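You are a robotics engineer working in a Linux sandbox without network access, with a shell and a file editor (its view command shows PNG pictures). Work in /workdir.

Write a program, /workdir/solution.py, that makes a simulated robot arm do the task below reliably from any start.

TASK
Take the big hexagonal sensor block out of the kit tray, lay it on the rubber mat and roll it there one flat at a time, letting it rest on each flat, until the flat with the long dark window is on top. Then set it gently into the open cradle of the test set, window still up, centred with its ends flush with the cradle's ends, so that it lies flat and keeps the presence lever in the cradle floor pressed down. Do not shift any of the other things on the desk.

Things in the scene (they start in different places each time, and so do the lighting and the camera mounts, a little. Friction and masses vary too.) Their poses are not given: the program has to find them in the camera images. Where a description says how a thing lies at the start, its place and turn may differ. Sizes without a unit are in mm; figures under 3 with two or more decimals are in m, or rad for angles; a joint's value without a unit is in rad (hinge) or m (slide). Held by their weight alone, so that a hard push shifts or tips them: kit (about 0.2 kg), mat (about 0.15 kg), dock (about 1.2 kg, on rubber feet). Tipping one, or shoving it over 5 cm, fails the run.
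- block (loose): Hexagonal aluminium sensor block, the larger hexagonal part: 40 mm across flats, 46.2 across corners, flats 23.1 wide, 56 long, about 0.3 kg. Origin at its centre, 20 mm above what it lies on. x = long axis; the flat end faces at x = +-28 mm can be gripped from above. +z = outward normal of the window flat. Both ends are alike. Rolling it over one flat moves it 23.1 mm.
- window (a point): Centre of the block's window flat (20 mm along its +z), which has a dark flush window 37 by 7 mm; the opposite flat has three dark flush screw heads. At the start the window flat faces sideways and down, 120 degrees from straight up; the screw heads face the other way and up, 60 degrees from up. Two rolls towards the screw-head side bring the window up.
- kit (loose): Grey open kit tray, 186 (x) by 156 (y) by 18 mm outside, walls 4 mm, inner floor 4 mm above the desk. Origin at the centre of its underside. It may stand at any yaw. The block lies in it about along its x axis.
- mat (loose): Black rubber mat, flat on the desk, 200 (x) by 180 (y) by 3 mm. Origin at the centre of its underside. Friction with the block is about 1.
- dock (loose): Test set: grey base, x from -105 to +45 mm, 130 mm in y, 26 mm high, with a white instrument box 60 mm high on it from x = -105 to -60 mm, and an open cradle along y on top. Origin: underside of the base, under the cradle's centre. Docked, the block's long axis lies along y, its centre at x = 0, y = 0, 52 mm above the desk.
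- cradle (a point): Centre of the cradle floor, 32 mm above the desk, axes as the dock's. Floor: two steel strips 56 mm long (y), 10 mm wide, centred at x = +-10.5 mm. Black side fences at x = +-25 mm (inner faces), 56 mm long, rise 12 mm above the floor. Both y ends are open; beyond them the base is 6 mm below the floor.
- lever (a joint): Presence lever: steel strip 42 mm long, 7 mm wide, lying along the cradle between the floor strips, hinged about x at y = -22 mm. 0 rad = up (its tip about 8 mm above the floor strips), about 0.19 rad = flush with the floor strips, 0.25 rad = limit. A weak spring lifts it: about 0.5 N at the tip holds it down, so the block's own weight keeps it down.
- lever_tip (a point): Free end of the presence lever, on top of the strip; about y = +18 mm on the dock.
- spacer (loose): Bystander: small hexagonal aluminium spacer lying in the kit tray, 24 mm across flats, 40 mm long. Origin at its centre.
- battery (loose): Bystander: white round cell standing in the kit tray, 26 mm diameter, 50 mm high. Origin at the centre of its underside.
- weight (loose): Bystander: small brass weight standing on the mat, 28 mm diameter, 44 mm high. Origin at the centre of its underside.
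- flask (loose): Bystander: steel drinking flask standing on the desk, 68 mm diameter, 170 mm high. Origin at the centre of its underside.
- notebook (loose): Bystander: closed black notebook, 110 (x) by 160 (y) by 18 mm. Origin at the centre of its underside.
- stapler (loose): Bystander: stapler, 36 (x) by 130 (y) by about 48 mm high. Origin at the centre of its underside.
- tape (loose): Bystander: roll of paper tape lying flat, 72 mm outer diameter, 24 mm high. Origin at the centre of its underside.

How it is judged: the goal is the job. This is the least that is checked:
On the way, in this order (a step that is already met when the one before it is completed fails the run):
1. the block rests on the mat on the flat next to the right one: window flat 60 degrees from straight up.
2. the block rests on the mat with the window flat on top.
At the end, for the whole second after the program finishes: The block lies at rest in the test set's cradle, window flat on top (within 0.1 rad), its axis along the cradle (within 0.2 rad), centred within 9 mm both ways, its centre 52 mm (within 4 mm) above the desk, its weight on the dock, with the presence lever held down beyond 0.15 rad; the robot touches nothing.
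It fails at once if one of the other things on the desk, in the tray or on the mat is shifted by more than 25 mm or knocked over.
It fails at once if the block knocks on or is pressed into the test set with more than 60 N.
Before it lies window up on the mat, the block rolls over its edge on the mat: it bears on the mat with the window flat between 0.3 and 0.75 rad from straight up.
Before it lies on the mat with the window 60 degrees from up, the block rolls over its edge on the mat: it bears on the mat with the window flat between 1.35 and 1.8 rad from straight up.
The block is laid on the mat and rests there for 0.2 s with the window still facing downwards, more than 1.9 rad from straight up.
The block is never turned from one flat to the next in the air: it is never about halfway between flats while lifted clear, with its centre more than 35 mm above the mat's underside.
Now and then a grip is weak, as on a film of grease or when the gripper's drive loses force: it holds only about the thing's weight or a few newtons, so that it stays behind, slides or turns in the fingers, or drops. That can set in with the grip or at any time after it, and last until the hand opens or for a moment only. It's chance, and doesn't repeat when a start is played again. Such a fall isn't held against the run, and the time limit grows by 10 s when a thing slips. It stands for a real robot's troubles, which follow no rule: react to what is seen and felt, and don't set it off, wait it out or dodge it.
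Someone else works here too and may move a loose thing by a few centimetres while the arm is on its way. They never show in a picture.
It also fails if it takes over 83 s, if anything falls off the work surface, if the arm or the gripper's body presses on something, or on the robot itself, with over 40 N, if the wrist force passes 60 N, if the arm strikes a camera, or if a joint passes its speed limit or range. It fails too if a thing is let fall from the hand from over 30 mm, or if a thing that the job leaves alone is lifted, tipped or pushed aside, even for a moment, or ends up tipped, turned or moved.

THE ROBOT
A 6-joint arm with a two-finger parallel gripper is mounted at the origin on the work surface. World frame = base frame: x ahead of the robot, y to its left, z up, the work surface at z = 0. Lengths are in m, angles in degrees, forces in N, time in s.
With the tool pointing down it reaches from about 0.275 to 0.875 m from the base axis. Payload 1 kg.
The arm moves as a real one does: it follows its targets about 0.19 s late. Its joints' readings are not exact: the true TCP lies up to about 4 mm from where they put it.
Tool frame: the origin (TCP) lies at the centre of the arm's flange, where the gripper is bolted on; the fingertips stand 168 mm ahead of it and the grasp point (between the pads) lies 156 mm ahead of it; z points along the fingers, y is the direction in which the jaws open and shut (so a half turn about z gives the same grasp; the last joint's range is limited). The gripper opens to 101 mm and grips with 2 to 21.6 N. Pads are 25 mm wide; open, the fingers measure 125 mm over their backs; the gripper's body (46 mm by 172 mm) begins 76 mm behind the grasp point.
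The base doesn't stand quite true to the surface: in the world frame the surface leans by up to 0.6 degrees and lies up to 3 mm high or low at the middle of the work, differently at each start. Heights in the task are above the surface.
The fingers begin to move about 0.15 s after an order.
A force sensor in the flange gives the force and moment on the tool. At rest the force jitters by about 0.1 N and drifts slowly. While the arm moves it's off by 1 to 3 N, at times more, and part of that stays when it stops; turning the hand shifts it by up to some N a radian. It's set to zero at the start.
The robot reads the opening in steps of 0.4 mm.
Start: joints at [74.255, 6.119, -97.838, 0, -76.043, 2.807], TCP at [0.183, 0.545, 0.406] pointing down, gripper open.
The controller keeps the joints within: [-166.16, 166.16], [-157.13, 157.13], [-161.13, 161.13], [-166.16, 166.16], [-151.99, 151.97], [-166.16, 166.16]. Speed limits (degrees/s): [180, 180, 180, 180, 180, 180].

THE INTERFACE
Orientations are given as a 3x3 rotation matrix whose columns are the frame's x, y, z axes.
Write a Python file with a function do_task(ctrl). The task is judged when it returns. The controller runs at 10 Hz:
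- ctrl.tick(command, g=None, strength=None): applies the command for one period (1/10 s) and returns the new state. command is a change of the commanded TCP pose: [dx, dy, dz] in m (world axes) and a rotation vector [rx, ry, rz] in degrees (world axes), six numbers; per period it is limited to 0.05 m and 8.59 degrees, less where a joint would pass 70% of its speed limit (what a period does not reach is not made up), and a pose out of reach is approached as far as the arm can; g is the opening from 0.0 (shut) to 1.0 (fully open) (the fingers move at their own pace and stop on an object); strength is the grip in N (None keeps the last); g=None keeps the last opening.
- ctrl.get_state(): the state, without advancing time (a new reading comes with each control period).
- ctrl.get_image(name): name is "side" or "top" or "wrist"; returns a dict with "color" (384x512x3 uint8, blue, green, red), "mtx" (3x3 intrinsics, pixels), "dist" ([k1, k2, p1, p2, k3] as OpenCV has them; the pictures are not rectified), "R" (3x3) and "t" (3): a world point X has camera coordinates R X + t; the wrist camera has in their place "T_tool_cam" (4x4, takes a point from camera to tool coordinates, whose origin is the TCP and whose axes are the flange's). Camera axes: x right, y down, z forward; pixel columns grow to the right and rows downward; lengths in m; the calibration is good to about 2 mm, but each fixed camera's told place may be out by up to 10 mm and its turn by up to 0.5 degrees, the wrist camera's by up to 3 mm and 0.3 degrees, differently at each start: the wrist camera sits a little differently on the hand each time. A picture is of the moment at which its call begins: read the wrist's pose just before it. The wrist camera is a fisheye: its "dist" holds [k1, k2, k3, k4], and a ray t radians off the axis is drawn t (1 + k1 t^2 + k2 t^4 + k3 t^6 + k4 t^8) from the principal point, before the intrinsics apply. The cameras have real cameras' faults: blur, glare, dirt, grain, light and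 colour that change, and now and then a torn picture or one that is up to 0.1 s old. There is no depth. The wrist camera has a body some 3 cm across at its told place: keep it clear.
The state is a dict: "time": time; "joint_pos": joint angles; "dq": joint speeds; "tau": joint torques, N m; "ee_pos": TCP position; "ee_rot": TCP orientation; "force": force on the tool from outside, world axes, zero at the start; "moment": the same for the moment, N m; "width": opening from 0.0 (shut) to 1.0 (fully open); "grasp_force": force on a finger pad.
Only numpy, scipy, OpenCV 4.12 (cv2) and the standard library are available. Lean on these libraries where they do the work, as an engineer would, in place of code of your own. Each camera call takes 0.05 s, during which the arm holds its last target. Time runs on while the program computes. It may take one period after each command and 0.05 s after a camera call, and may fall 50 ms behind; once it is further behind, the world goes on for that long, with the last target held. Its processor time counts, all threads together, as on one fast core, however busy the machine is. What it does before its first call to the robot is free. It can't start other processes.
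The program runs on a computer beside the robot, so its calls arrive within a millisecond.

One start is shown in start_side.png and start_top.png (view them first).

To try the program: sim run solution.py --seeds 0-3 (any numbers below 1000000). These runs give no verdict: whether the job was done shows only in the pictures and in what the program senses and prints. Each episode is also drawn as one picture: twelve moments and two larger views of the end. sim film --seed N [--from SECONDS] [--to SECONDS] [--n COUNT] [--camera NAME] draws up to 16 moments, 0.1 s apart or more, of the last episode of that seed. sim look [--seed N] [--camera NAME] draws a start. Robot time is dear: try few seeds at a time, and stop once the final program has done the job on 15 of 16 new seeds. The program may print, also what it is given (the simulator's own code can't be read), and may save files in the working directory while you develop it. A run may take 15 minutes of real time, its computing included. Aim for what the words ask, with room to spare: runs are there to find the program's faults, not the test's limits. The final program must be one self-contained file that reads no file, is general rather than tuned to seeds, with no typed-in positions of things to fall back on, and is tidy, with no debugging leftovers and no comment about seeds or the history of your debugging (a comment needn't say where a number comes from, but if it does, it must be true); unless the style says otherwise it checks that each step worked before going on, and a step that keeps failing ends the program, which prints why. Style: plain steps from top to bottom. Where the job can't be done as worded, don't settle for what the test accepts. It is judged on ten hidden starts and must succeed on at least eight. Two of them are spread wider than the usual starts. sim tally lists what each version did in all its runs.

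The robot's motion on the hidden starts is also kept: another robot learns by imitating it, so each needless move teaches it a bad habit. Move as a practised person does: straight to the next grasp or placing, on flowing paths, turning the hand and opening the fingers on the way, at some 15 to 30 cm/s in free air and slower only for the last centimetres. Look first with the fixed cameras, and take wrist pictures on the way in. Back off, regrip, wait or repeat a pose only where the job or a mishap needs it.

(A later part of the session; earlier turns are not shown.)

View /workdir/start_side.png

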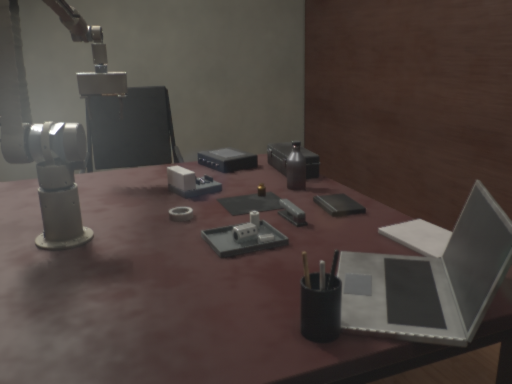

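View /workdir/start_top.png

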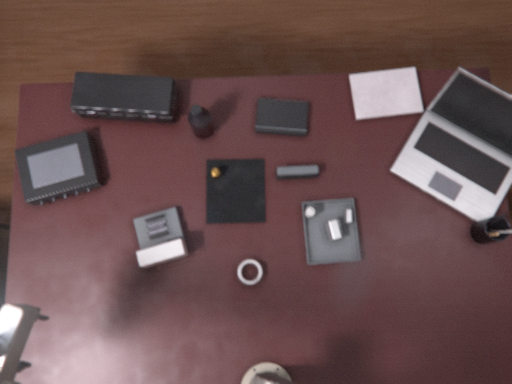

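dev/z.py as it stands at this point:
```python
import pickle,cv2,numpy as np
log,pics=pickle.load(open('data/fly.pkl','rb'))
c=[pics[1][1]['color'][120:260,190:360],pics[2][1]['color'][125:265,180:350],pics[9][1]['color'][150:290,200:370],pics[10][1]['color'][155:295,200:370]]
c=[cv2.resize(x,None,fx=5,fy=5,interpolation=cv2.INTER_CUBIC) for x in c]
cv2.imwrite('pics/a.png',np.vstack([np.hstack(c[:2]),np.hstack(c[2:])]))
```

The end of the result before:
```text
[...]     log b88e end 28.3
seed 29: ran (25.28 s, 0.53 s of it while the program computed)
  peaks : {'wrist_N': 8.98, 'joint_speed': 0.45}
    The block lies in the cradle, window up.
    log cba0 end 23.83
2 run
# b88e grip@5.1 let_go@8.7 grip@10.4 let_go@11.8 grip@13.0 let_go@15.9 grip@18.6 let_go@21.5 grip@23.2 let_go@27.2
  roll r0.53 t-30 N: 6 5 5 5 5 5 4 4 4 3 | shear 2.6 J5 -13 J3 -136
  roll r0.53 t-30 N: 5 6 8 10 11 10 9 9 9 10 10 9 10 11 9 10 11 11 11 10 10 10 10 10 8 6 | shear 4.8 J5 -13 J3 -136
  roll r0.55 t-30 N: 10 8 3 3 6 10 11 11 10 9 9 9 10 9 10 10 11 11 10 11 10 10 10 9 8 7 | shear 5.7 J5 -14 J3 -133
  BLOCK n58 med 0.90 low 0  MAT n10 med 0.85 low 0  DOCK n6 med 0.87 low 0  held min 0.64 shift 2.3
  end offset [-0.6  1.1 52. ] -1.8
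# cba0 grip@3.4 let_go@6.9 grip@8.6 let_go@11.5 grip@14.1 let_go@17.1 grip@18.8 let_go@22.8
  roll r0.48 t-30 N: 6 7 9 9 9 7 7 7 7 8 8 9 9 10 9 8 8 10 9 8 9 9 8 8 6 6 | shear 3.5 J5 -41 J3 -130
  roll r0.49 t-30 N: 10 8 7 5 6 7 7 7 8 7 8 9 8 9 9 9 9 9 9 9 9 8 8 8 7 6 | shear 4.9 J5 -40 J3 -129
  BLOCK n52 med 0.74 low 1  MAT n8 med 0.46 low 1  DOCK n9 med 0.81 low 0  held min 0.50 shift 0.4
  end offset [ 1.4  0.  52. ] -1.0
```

```bash
cd /workdir && python3 dev/show.py b88e 10.3 13.2 t; python3 dev/show.py b88e 21.5 27.2 s | grep -v held
```

```text
10.40 reach [527.3  48.2  24.2   5.4 -28.4] F [-2.6 -0.9 -0.2] w 69.9 g 0.0
== (10.4, 'roll')
== (10.4, 'grip')
10.50 grip [528.   48.5  24.4   5.4 -29.4] F [-2.1 -0.9 -0.6] w 69.9 g 0.0
10.60 grip [528.8  48.7  24.4   5.4 -29.8] F [-2.2 -1.7 -0.7] w 66.9 g 0.0
10.70 grip [528.9  48.8  24.3   5.3 -30. ] F [-2.9 -1.6  0.1] w 56.2 g 19.9
10.85 roll [528.9  48.8  24.3   5.3 -30. ] F [-4.8 -1.5  2.8] w 56.2 g 20.0
10.95 roll [529.1  48.9  23.8   5.3 -30. ] F [-2.  -1.3  1.2] w 56.2 g 14.7
11.05 roll [528.9  48.9  23.5   5.3 -29.4] F [-1.8 -1.8  1.5] w 56.2 g 14.4
11.15 roll [528.7  48.9  22.9   5.4 -28.4] F [-2.2 -1.9  1.8] w 56.2 g 14.4
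11.25 roll [528.7  48.9  22.2   5.4 -27. ] F [-2.6 -1.4  1. ] w 56.2 g 14.4
11.35 roll [529.   49.   21.7   5.4 -25.1] F [-3.  -1.4  1. ] w 56.2 g 14.4
11.45 roll [529.5  49.   21.2   5.4 -22.8] F [-2.6 -1.7  0.6] w 56.2 g 14.4
11.55 roll [530.3  49.1  20.8   5.4 -20.2] F [-3.4 -2.   0.8] w 56.2 g 14.4
11.65 roll [531.4  49.2  20.4   5.4 -17.2] F [-3.6 -1.9  0.7] w 56.2 g 14.4
11.75 roll [533.2  49.4  20.2   5.5 -14.1] F [-3.1 -1.7 -0.2] w 56.2 g 14.4
== (11.75, 'let_go')
11.85 let_go [533.2  49.4  20.9   5.4 -12.5] F [-0.9 -2.5 -1.6] w 56.2 g 14.4
11.95 let_go [532.7  49.7  20.8   5.4 -11.8] F [-2.3 -1.4 -0.4] w 59.3 g 0.0
12.05 let_go [532.1  49.6  19.7   5.4 -11.5] F [-1.6 -1.6 -0.2] w 68.4 g 0.0
12.20  [532.8  49.7  20.2   5.4 -11.5] F [-2.7 -2.  -0. ] w 69.9 g 0.0
== (12.25, 'reach')
12.40 reach [533.4  49.6  20.4   5.4 -11.6] F [-2.5 -1.5 -0.4] w 69.9 g 0.0
12.55 reach [531.3  49.1  24.    5.6 -13.9] F [-1.5 -1.2  0.1] w 69.9 g 0.0
12.70 reach [529.2  48.4  24.8   5.6 -17.9] F [-2.4 -0.1 -0.6] w 69.9 g 0.0
12.85 reach [528.8  48.   24.4   5.5 -22.6] F [-2.1 -1.2  0.6] w 69.9 g 0.0
13.00 reach [527.8  47.5  23.6   5.4 -27. ] F [-2.4 -1.1  0.3] w 69.9 g 0.0
== (13.0, 'roll')
== (13.0, 'grip')
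13.10 grip [527.   47.6  23.1   5.4 -28.6] F [-2.2 -0.8 -0.1] w 69.9 g 0.0
13.20 grip [528.3  48.1  23.9   5.3 -29.5] F [-0.9 -1.7 -0.5] w 66.9 g 0.0
== (21.5, 'let_go')
       21.85 BLOCK [568.7  52.4  22.8   5.8  -0. ] m 0.86 False [0. 0. 0. 0. 0. 0.]
       22.0 BLOCK [569.2  52.4  22.8   6.3  -0. ] m 0.84 True [ 0.  -1.5 -1.5 -1.5 -1.5 -1.5]
== (22.05, 'reach')
       22.1 BLOCK [569.1  52.1  22.8   5.9  -0. ] m 0.86 True [  0. -11. -11. -11. -11. -11.]
       22.25 BLOCK [569.1  52.1  22.8   6.5  -0. ] m 0.89 True [ 0. -8. -8. -8. -8. -8.]
       22.4 BLOCK [567.8  52.3  22.8   5.6  -0. ] m 0.94 True [ 0. -8. -8. -8. -8. -8.]
       22.55 BLOCK [569.8  52.4  22.8   6.7  -0. ] m 0.94 True [ 0. -8. -8. -8. -8. -8.]
       22.7 BLOCK [570.3  52.3  22.8   6.4  -0. ] m 0.96 True [ 0. -8. -8. -8. -8. -8.]
       22.85 BLOCK [570.3  52.1  22.8   6.2  -0. ] m 0.97 True [ 0. -8. -8. -8. -8. -8.]
       23.0 BLOCK [571.6  52.5  22.8   5.1  -0. ] m 0.91 True [ 0. -8. -8. -8. -8. -8.]
       23.15 BLOCK [571.7  52.5  22.8   5.5  -0. ] m 0.93 True [ 0. -8. -8. -8. -8. -8.]
== (23.25, 'grip')
== (23.6, 'set_down')
       25.65 DOCK [380.4 321.8   0.7 342.4  -0. ] m 0.95 False 
       25.8 DOCK [376.3 325.   -1.  342.4   0. ] m 0.89 True 
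       25.95 DOCK [380.1 322.    0.5 342.4  -0. ] m 0.85 True 
       26.1 DOCK [378.  322.2  -3.1 342.1   0. ] m 0.91 True 
       26.25 DOCK [382.6 321.4   0.8 342.2  -0. ] m 0.75 True
```

```bash
cd /workdir && md5sum solution.py && sim run solution.py --seeds 100-103
```

```text
e358e244eae000c24e947a99f8e90ad7  solution.py
seed 100: ran (26.63 s, 0.53 s of it while the program computed)
  peaks (forces smoothed over 0.04 s; joint_speed as a share of its limit): {'wrist_N': 9.65, 'joint_speed': 0.56}
  printed:
    The block lies in the cradle, window up.
seed 101: ran (26.75 s, 0.55 s of it while the program computed)
  peaks (forces smoothed over 0.04 s; joint_speed as a share of its limit): {'wrist_N': 8.1, 'joint_speed': 0.47}
  printed:
    The block lies in the cradle, window up.
seed 102: ran (25.62 s, 0.53 s of it while the program computed)
  peaks (forces smoothed over 0.04 s; joint_speed as a share of its limit): {'wrist_N': 8.95, 'joint_speed': 0.5}; upsets: ['dock was moved 26 mm at 5.9 s']
  printed:
    The block lies in the cradle, window up.
seed 103: ran (27.48 s, 0.53 s of it while the program computed)
  peaks (forces smoothed over 0.04 s; joint_speed as a share of its limit): {'wrist_N': 7.66, 'joint_speed': 0.53}; upsets: ['dock was moved 18 mm at 8.5 s']
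  printed:
    The block lies in the cradle, window up.
seed 100 drawn, picture: /workdir/pics/film_105_100.png
seed 101 drawn, picture: /workdir/pics/film_105_101.png
seed 102 drawn, picture: /workdir/pics/film_105_102.png
seed 103 drawn, picture: /workdir/pics/film_105_103.png
4 run
```

View /workdir/pics/film_105_100.png

```bash
cd /workdir && sim run solution.py --seeds 104-109 | sed 's/(forces smoothed.*limit)//'
```

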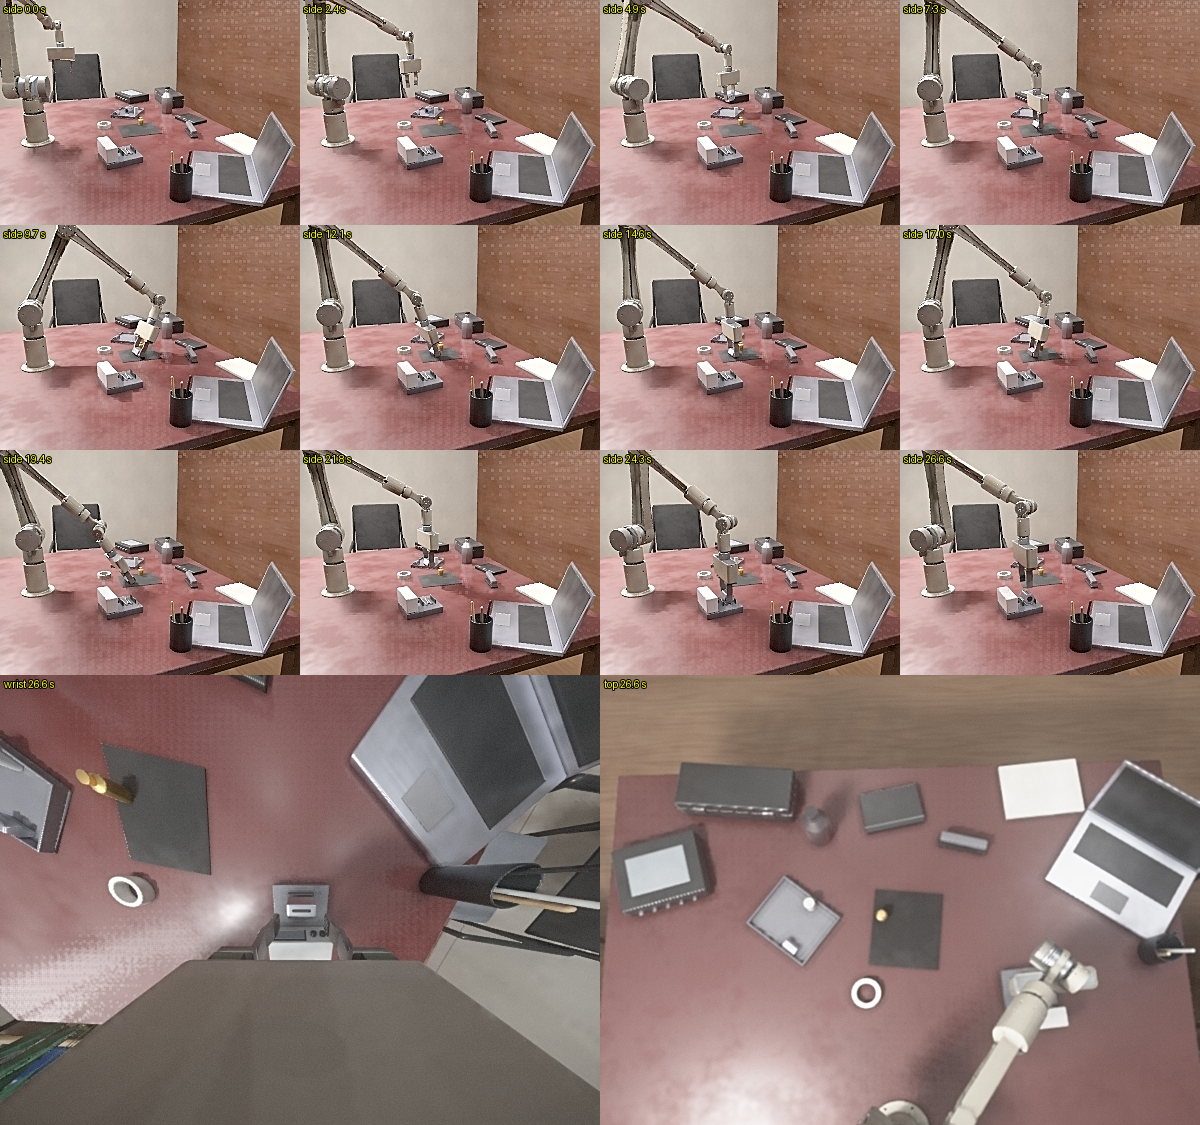

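```text
seed 104: ran (28.85 s, 0.65 s of it while the program computed)
  peaks : {'wrist_N': 9.29, 'joint_speed': 0.27}
  printed:
    While trying to lay the block on the mat: the block slipped out of the fingers.
    The block lies in the cradle, window up.
seed 105: ran (25.39 s, 0.54 s of it while the program computed)
  peaks : {'wrist_N': 9.07, 'joint_speed': 0.31}; upsets: ['dock was moved 29 mm at 21.3 s']
  printed:
    The block lies in the cradle, window up.
seed 106: ran (27.37 s, 0.52 s of it while the program computed)
  peaks : {'wrist_N': 7.6, 'joint_speed': 0.55}
  printed:
    The block lies in the cradle, window up.
seed 107: ran (26.28 s, 0.53 s of it while the program computed)
  peaks : {'wrist_N': 6.86, 'joint_speed': 0.57}
  printed:
    The block lies in the cradle, window up.
seed 108: ran (25.84 s, 0.54 s of it while the program computed)
  peaks : {'wrist_N': 9.82, 'joint_speed': 0.42}; upsets: ['dock was moved 27 mm at 6.6 s']
  printed:
    The block lies in the cradle, window up.
seed 109: ran (27.48 s, 0.53 s of it while the program computed)
  peaks : {'wrist_N': 9.1, 'joint_speed': 0.55}
  printed:
    The block lies in the cradle, window up.
seed 104 drawn, picture: /workdir/pics/film_111_104.png
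seed 105 drawn, picture: /workdir/pics/film_111_105.png
seed 106 drawn, picture: /workdir/pics/film_111_106.png
seed 107 drawn, picture: /workdir/pics/film_111_107.png
seed 108 drawn, picture: /workdir/pics/film_111_108.png
seed 109 drawn, picture: /workdir/pics/film_111_109.png
6 run
```

```bash
cd /workdir && sim run solution.py --seeds 110-115 | sed 's/(forces smoothed.*limit)//'; python3 - <<'E'
import cv2,glob,numpy as np
W=[];T=[]
for s in range(100,116):
    im=cv2.imread(sorted(glob.glob('pics/film_*_%d.png'%s))[-1])
    c=cv2.resize(im[675+160:675+310,225:375],None,fx=2.3,fy=2.3,interpolation=2); cv2.putText(c,str(s),(3,18),0,.6,(0,255,255),2); W.append(c)
    c=cv2.resize(im[675:,600:],None,fx=.75,fy=.75,interpolation=3); cv2.putText(c,str(s),(3,38),0,.6,(0,255,255),2); T.append(c)
for n,L in(('endw',W),('endt',T)): cv2.imwrite('pics/%s.png'%n,np.vstack([np.hstack(L[k:k+4]) for k in range(0,16,4)]))
E
```

View /workdir/pics/film_111_104.png

```text
seed 110: ran (27.57 s, 0.53 s of it while the program computed)
  peaks : {'wrist_N': 9.22, 'joint_speed': 0.54}
  printed:
    The block lies in the cradle, window up.
seed 111: ran (28.13 s, 0.53 s of it while the program computed)
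  peaks : {'wrist_N': 8.25, 'joint_speed': 0.42}
  printed:
    The block lies in the cradle, window up.
seed 112: ran (25.67 s, 0.53 s of it while the program computed)
  peaks : {'wrist_N': 6.13, 'joint_speed': 0.55}
  printed:
    The block lies in the cradle, window up.
seed 113: ran (28.07 s, 0.53 s of it while the program computed)
  peaks : {'wrist_N': 9.02, 'joint_speed': 0.54}
  printed:
    The block lies in the cradle, window up.
seed 114: ran (27.0 s, 0.55 s of it while the program computed)
  peaks : {'wrist_N': 11.41, 'joint_speed': 0.55}
  printed:
    The block lies in the cradle, window up.
seed 115: ran (28.19 s, 0.54 s of it while the program computed)
  peaks : {'wrist_N': 8.1, 'joint_speed': 0.55}
  printed:
    The block lies in the cradle, window up.
seed 110 drawn, picture: /workdir/pics/film_117_110.png
seed 111 drawn, picture: /workdir/pics/film_117_111.png
seed 112 drawn, picture: /workdir/pics/film_117_112.png
seed 113 drawn, picture: /workdir/pics/film_117_113.png
seed 114 drawn, picture: /workdir/pics/film_117_114.png
seed 115 drawn, picture: /workdir/pics/film_117_115.png
6 run
```

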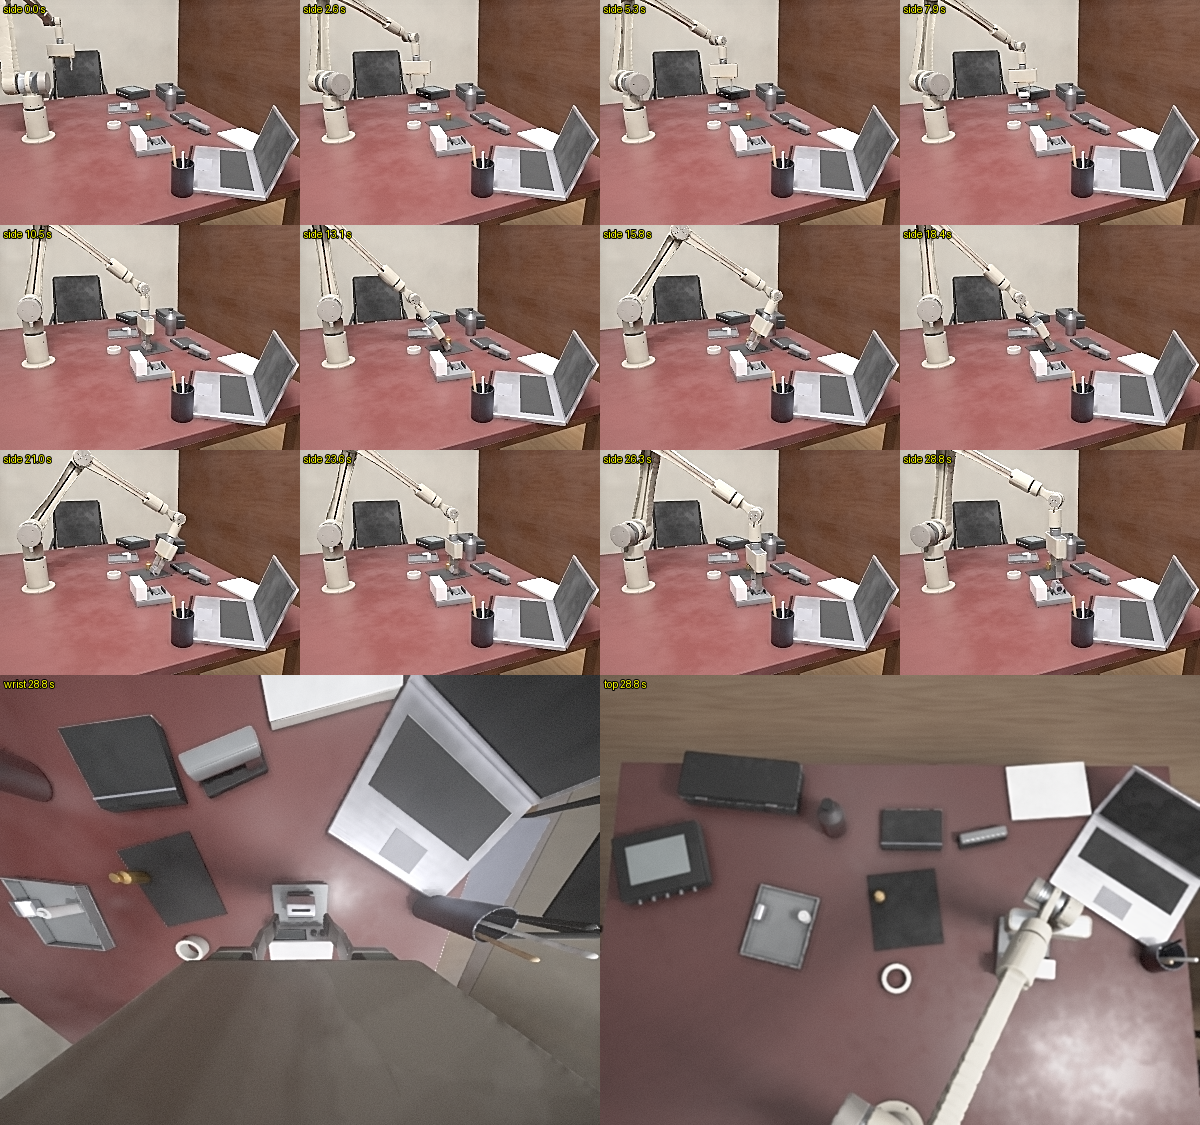

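View /workdir/pics/endw.png

View /workdir/pics/endt.png

```bash
cd /workdir && sim tally | tail -40; md5sum solution.py; python3 -m pyflakes solution.py 2>&1 | head; grep -n -i 'seed\|debug\|open(' solution.py
```

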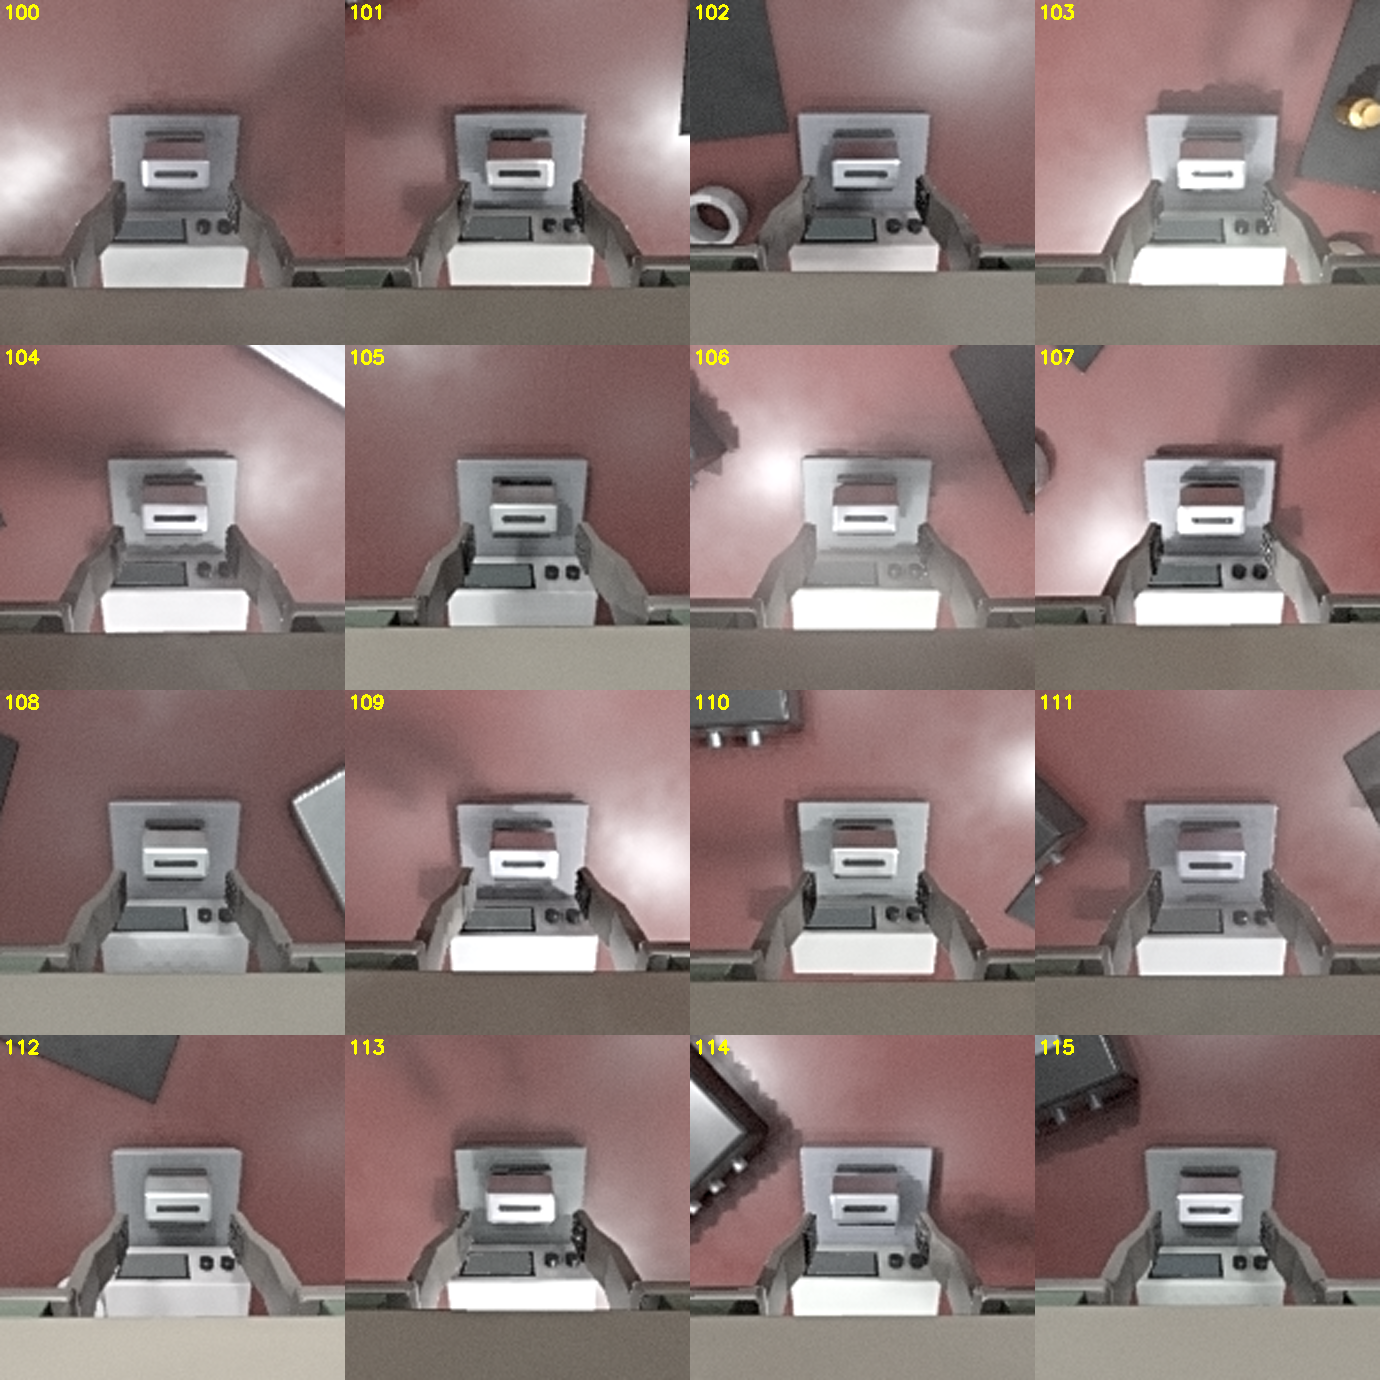

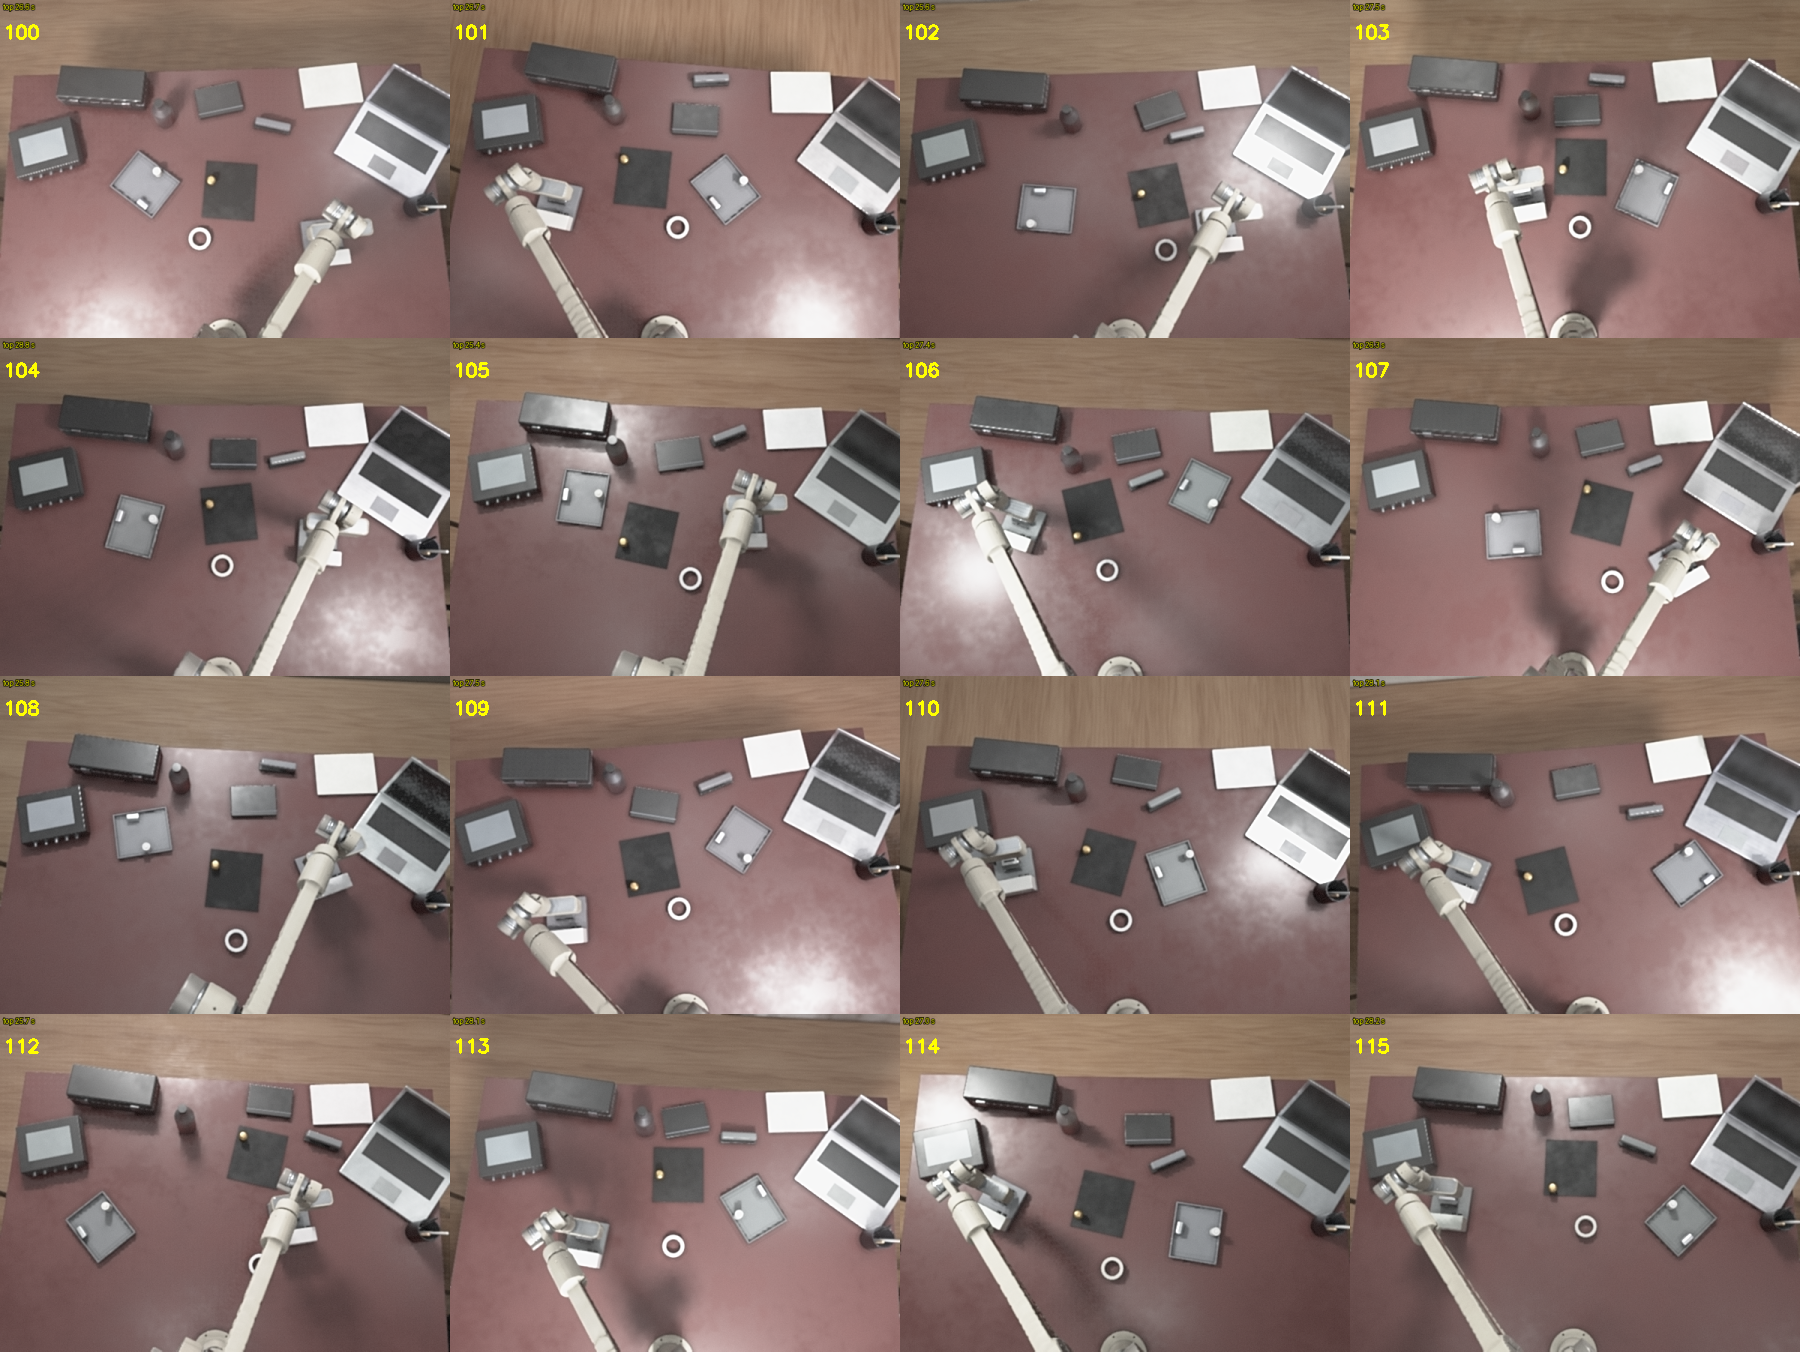

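```text
version 1, dev/probe.py: 2 runs, on seeds 0-1; peak wrist force 0 N, highest fall 0 mm, largest shift of a thing to be left alone 0 mm
version 2, dev/probe.py: 22 runs, on seeds 2-23; peak wrist force 0 N, highest fall 0 mm, largest shift of a thing to be left alone 0 mm
version 3, dev/fly.py: 1 runs, on seeds 2; peak wrist force 8 N, highest fall 0 mm, largest shift of a thing to be left alone 0 mm
version 4, dev/probe.py: 36 runs, on seeds 24-59; peak wrist force 0 N, highest fall 0 mm, largest shift of a thing to be left alone 0 mm
version 5, dev/rec.py: 1 runs, on seeds 2; peak wrist force 9 N, highest fall 0 mm, largest shift of a thing to be left alone 0 mm
version 6, dev/rec.py: 4 runs, on seeds 0-3; peak wrist force 18 N, highest fall 0 mm, largest shift of a thing to be left alone 0 mm
version 7, dev/rec.py: 19 runs, on seeds 1,4-17,27,29; peak wrist force 12 N, highest fall 0 mm, largest shift of a thing to be left alone 0 mm
version 8, dev/fault.py: 8 runs, on seeds 18-25; peak wrist force 10 N, highest fall 75 mm, largest shift of a thing to be left alone 0 mm
version 9, dev/fault.py: 8 runs, on seeds 26-33; peak wrist force 12 N, highest fall 58 mm, largest shift of a thing to be left alone 32 mm
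version 10, solution.py as it stands: 16 runs, on seeds 100-115; peak wrist force 11 N, highest fall 0 mm, largest shift of a thing to be left alone 0 mm
e358e244eae000c24e947a99f8e90ad7  solution.py
```

```bash
cd /workdir && sim tally --help 2>&1 | head; cat dev/kinds.txt; cat dev/fault.py; ls -t pics/film_*_{26,27,28,29,30,31,32,33}.png; for s in 26 28 30 31 32 33; do sim film --seed $s --n 2 --camera top; done
```

```text
usage: sim tally [-h] [program]

positional arguments:
  program

options:
  -h, --help  show this help message and exit
loose:2:4 loose:3:13 drop:4:11 drop:4:15 drop:4:19 slide:4:9 slide:1:12 drop:1:10
import sys,importlib.util,numpy as np,hashlib
spec=importlib.util.spec_from_file_location('rec','/workdir/dev/rec.py'); R=importlib.util.module_from_spec(spec); spec.loader.exec_module(R)
KINDS=open('/workdir/dev/kinds.txt').read().split()
def do_task(c):
    import glob,os,time
    for k in range(100):
        try: os.mkdir('/workdir/data/lock%d'%k); break
        except FileExistsError: pass
    kind=KINDS[k%len(KINDS)]; print('fault',kind); what,nth,at=kind.split(':'); nth=int(nth); at=int(at)
    st=dict(n=0,t=0,was=1,on=False)
    def F(r,g,s):
        if g==0 and st['was']>0: st['n']+=1; st['t']=0
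        st['was']=g; st['t']+=1
        if st['n']==nth and g==0 and st['t']>=at:
            if what=='weak': return g,2.0
            if what=='drop' and st['t']<at+2: return .6,s
            if what=='slide' and st['t']<at+1: return .5575,s
            if what=='loose': return .565,s
        return g,s
    R.FAULT=F; R.do_task(c)
pics/film_101_29.png
pics/film_101_27.png
pics/film_99_33.png
pics/film_99_32.png
pics/film_99_31.png
pics/film_99_30.png
pics/film_99_29.png
pics/film_99_28.png
pics/film_99_27.png
pics/film_99_26.png
picture: /workdir/pics/part_0_26.png
picture: /workdir/pics/part_1_28.png
picture: /workdir/pics/part_2_30.png
picture: /workdir/pics/part_3_31.png
picture: /workdir/pics/part_4_32.png
picture: /workdir/pics/part_5_33.png
```

```bash
cd /workdir && python3 - <<'E'
import cv2,numpy as np,glob
L=[]
for f in sorted(glob.glob('pics/part_[0-5]_*.png'),key=lambda f:f[-6:]):
    if f[-6:-4] not in('26','28','30','31','32','33'): continue
    im=cv2.imread(f); print(f,im.shape); cv2.putText(im,f[-6:-4],(5,50),0,1,(0,255,255),2); L.append(cv2.resize(im,(900,int(900*im.shape[0]/im.shape[1])),interpolation=3))
L=L[:6]; cv2.imwrite('pics/a.png',np.vstack([np.hstack(L[k:k+2]) for k in range(0,6,2)]))
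E
```

View /workdir/pics/a.png

```text
pics/part_0_26.png (450, 1200, 3)
pics/part_1_28.png (450, 1200, 3)
pics/part_2_30.png (450, 1200, 3)
pics/part_3_31.png (450, 1200, 3)
pics/part_4_32.png (450, 1200, 3)
pics/part_5_33.png (450, 1200, 3)
```

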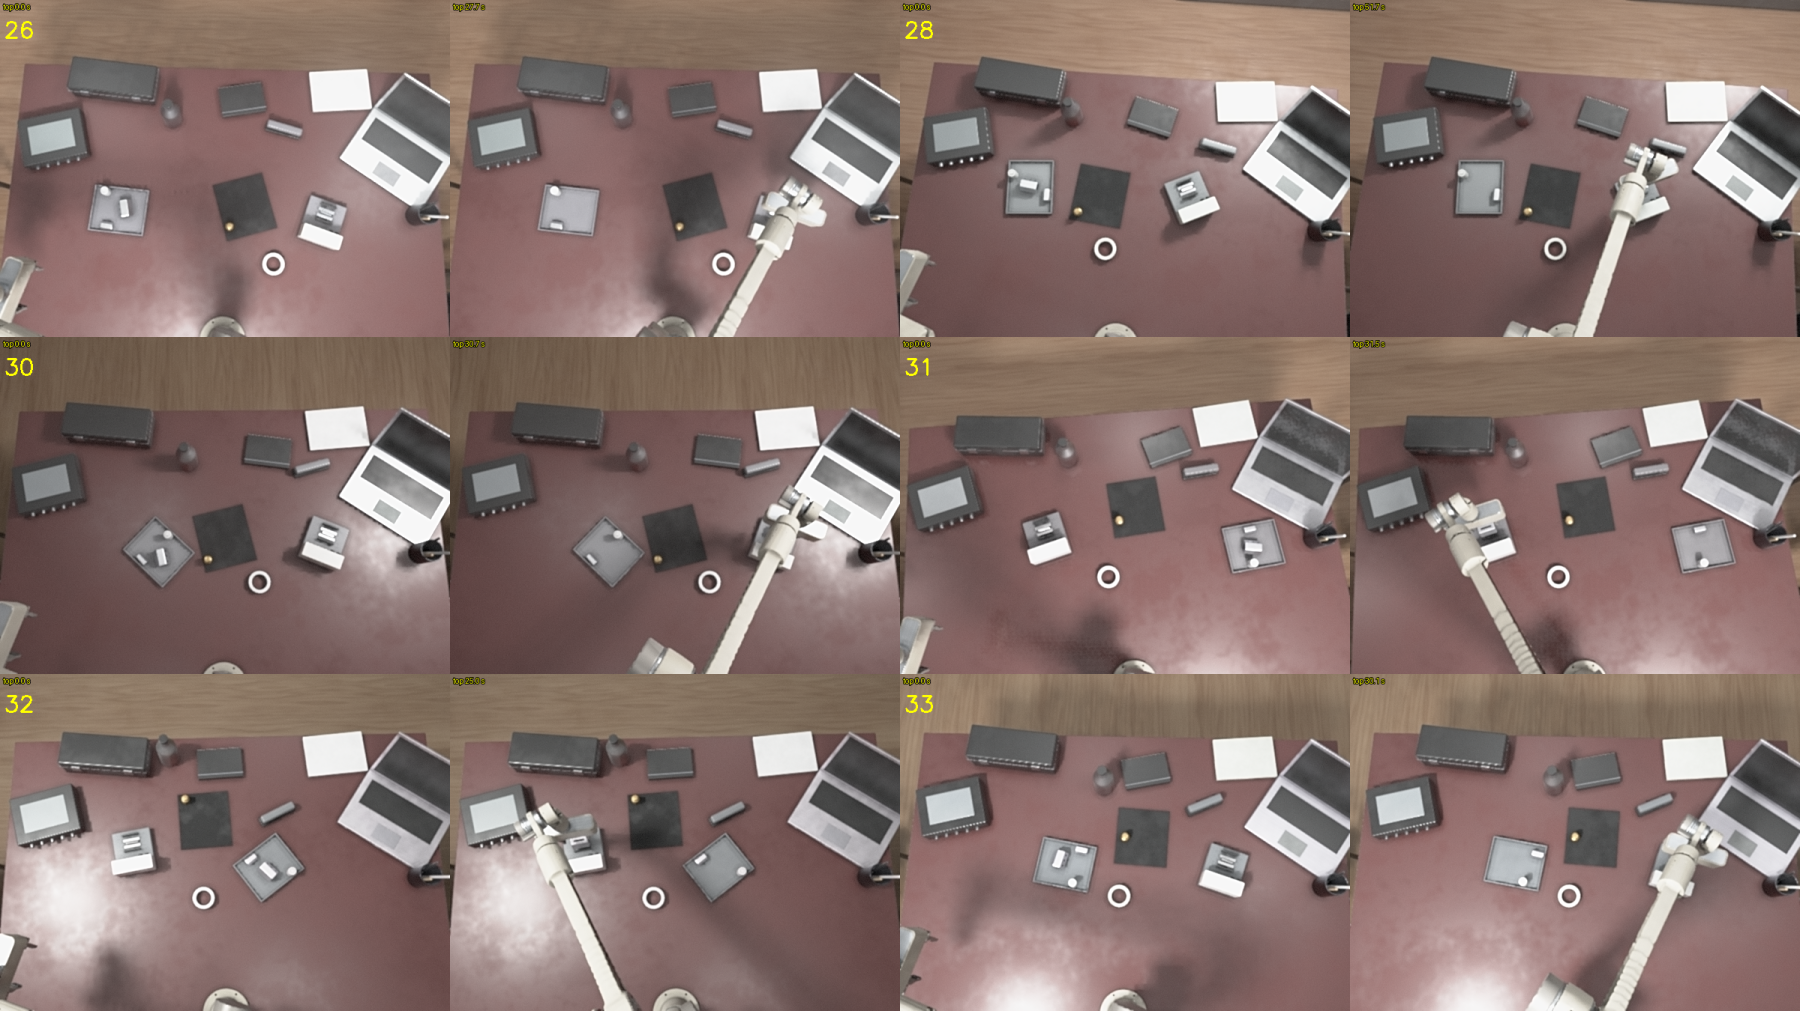

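```bash
cd /workdir && sim film --seed 33 --from 3.6 --to 8.1 --n 16 --camera wrist | tee /tmp/o; cp $(grep -o '/workdir.*png' /tmp/o) pics/a.png
```

View /workdir/pics/a.png

```text
picture: /workdir/pics/part_6_33.png
```

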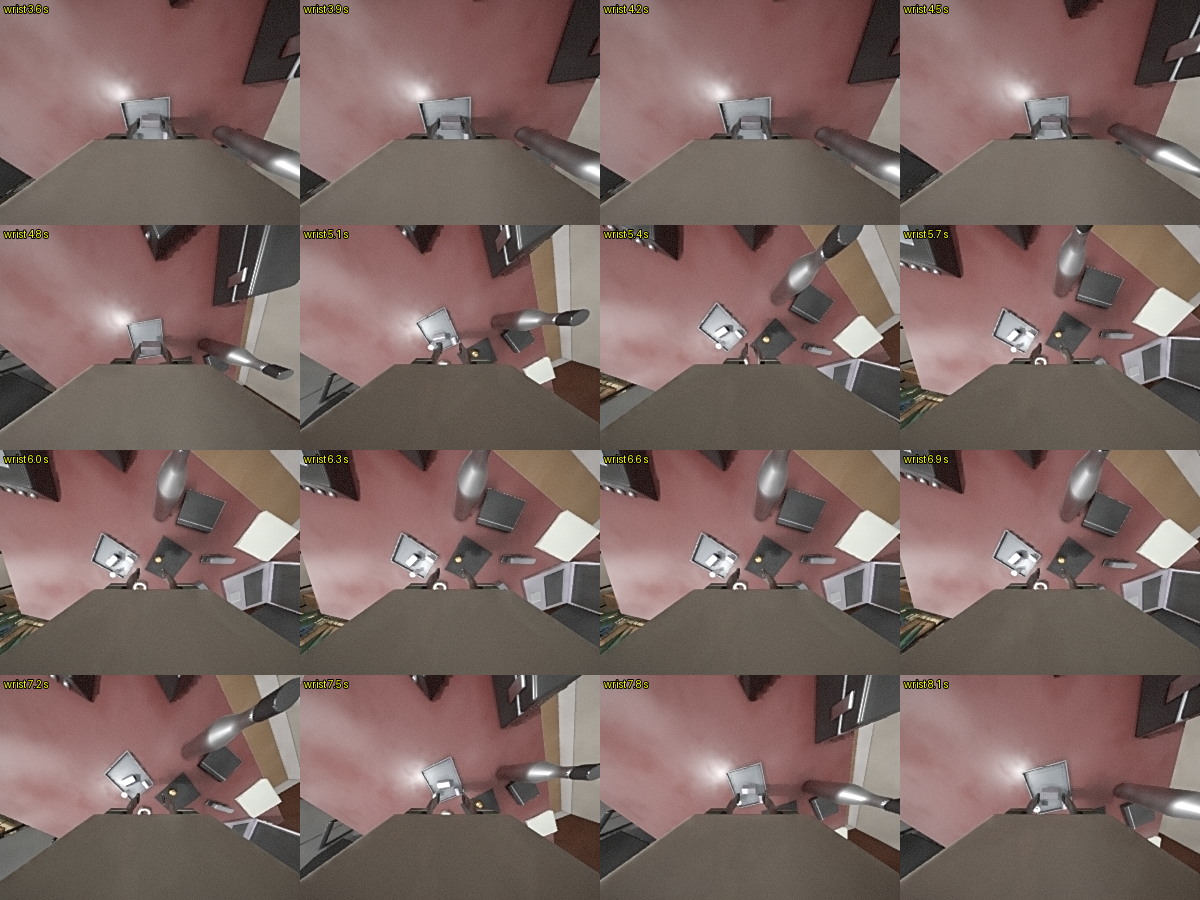

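```bash
cd /workdir && python3 - <<'E'
import subprocess,re,cv2,numpy as np
L=[]
for a,b in((2.7,3.0),(5.1,5.4),(6.3,7.5),(7.8,8.1),(8.4,8.7),(9.0,9.9)):
    o=subprocess.run(f'sim film --seed 33 --from {a} --to {b} --n 2 --camera wrist',shell=True,capture_output=True,text=True).stdout
    im=cv2.imread(re.search(r'/workdir\S+png',o)[0])
    for k,t in enumerate((a,b)):
        c=cv2.resize(im[150:290,600*k+190:600*k+370],None,fx=2.4,fy=2.4,interpolation=2); cv2.putText(c,str(t),(3,20),0,.7,(0,255,255),2); L.append(c)
cv2.imwrite('pics/a.png',np.vstack([np.hstack(L[k:k+4]) for k in range(0,12,4)]))
E
```

View /workdir/pics/a.png

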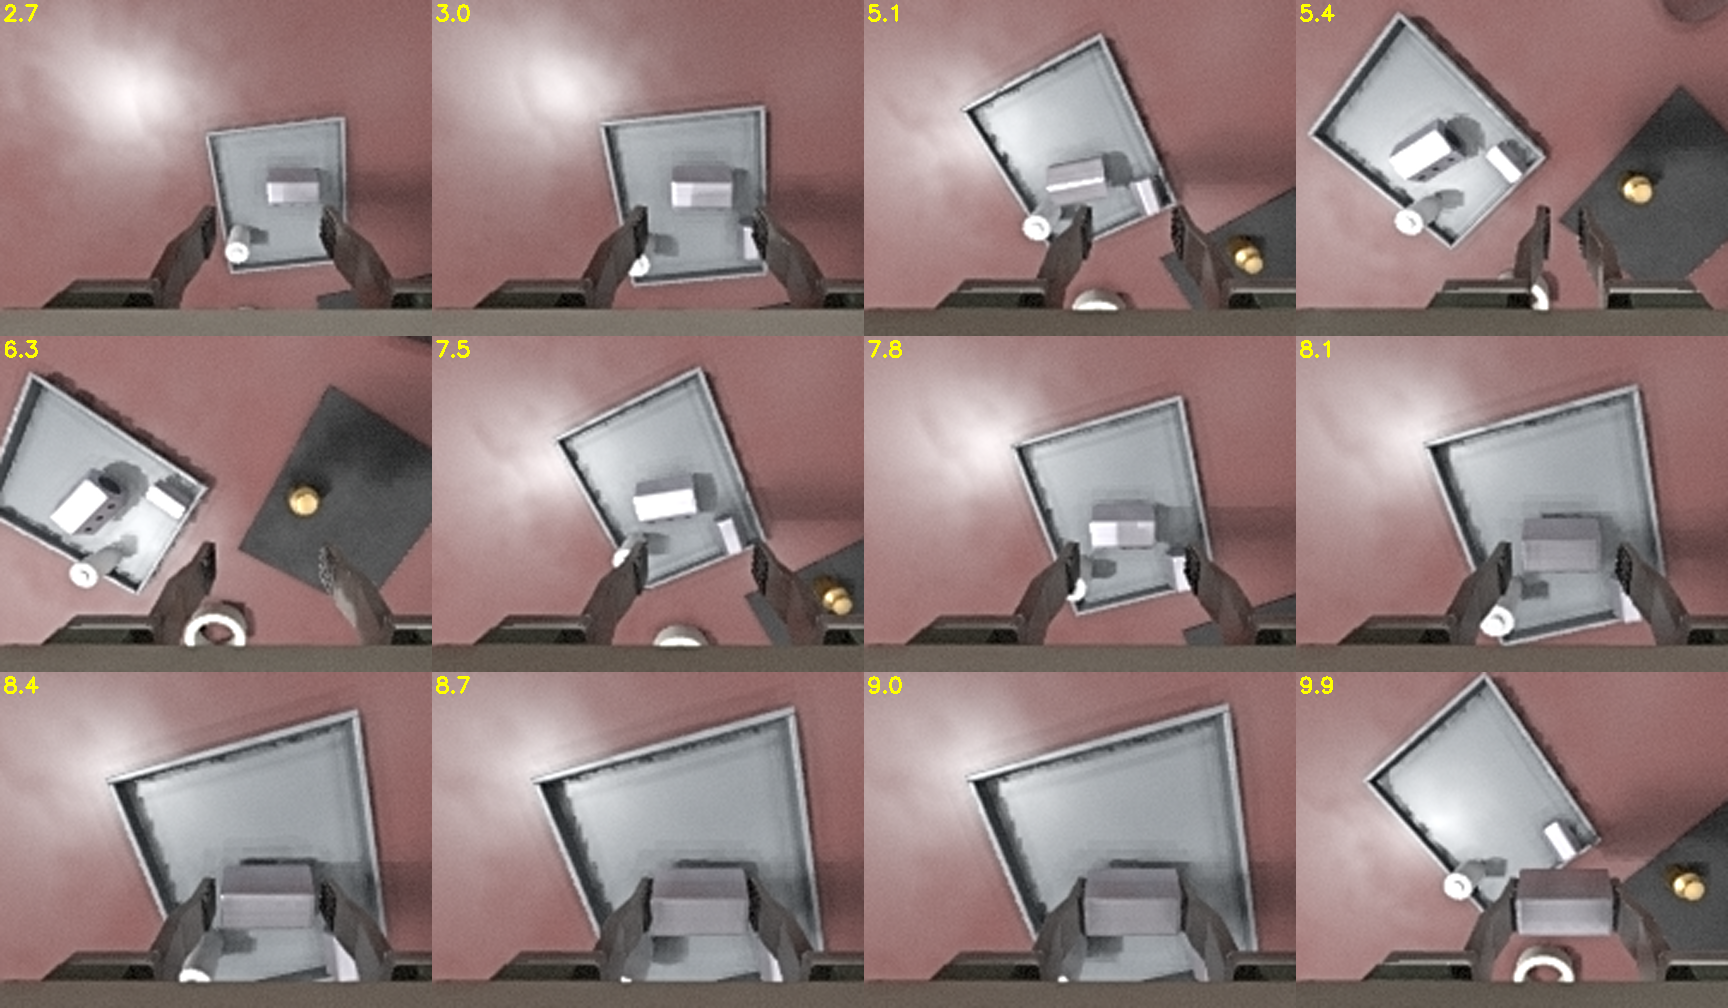

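```bash
cd /workdir && sim run solution.py --seeds 33 && sim tally | tail -1 && cp $(ls -t pics/film_*_33.png | head -1) pics/a.png
```

View /workdir/pics/a.png

```text
seed 33: ran (25.72 s, 0.53 s of it while the program computed)
  peaks (forces smoothed over 0.04 s; joint_speed as a share of its limit): {'wrist_N': 7.85, 'joint_speed': 0.42}; upsets: ['dock was moved 18 mm at 21.3 s']
  printed:
    The block lies in the cradle, window up.
seed 33 drawn, picture: /workdir/pics/film_118_33.png
1 run
version 10, solution.py as it stands: 17 runs, on seeds 33,100-115; peak wrist force 11 N, highest fall 0 mm, largest shift of a thing to be left alone 0 mm
```

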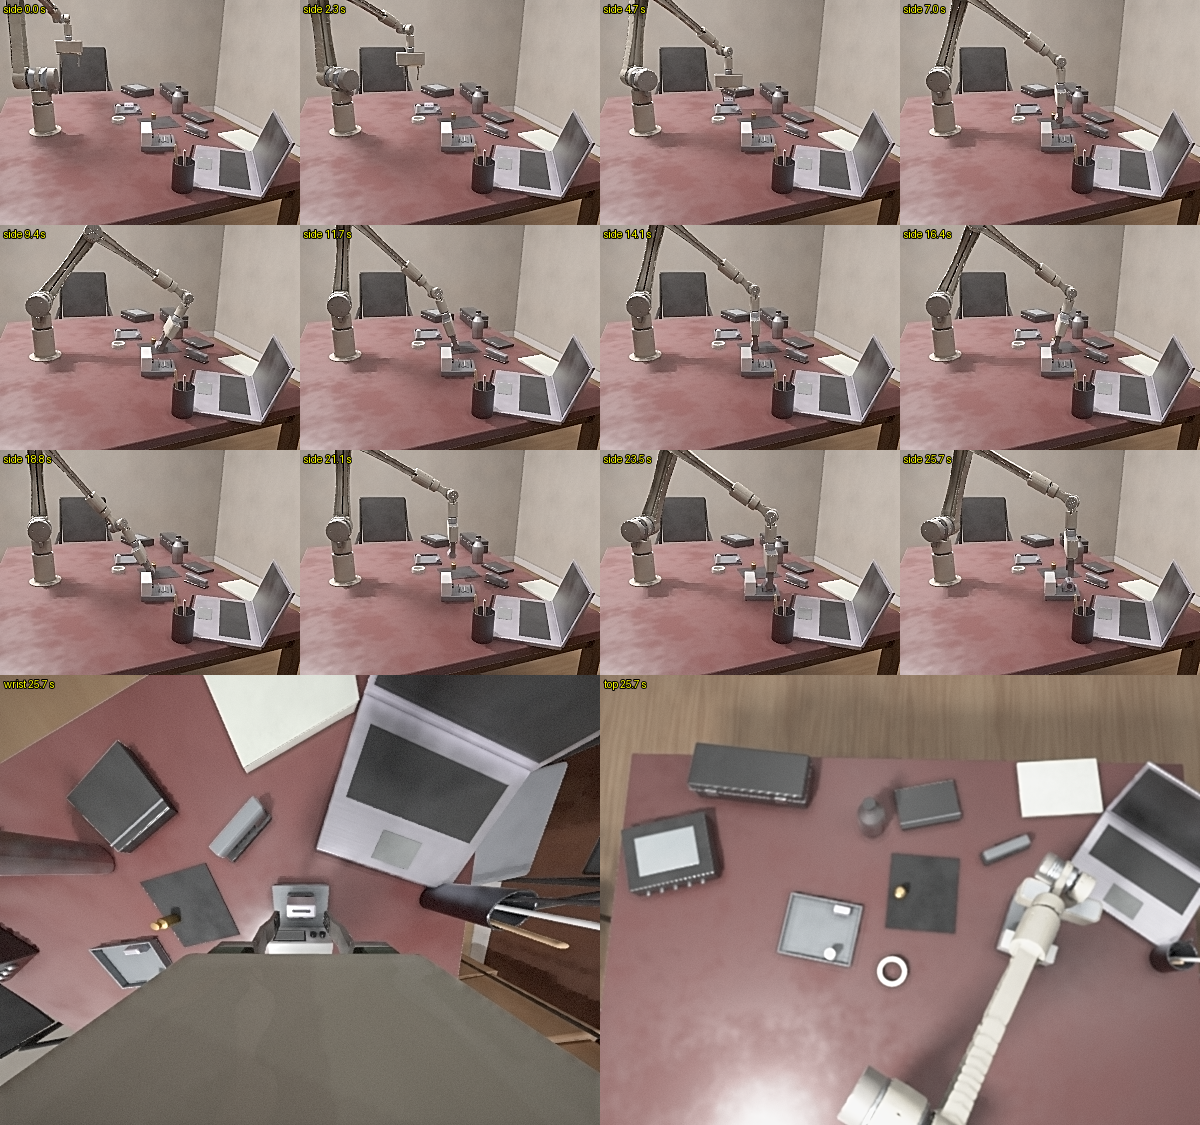

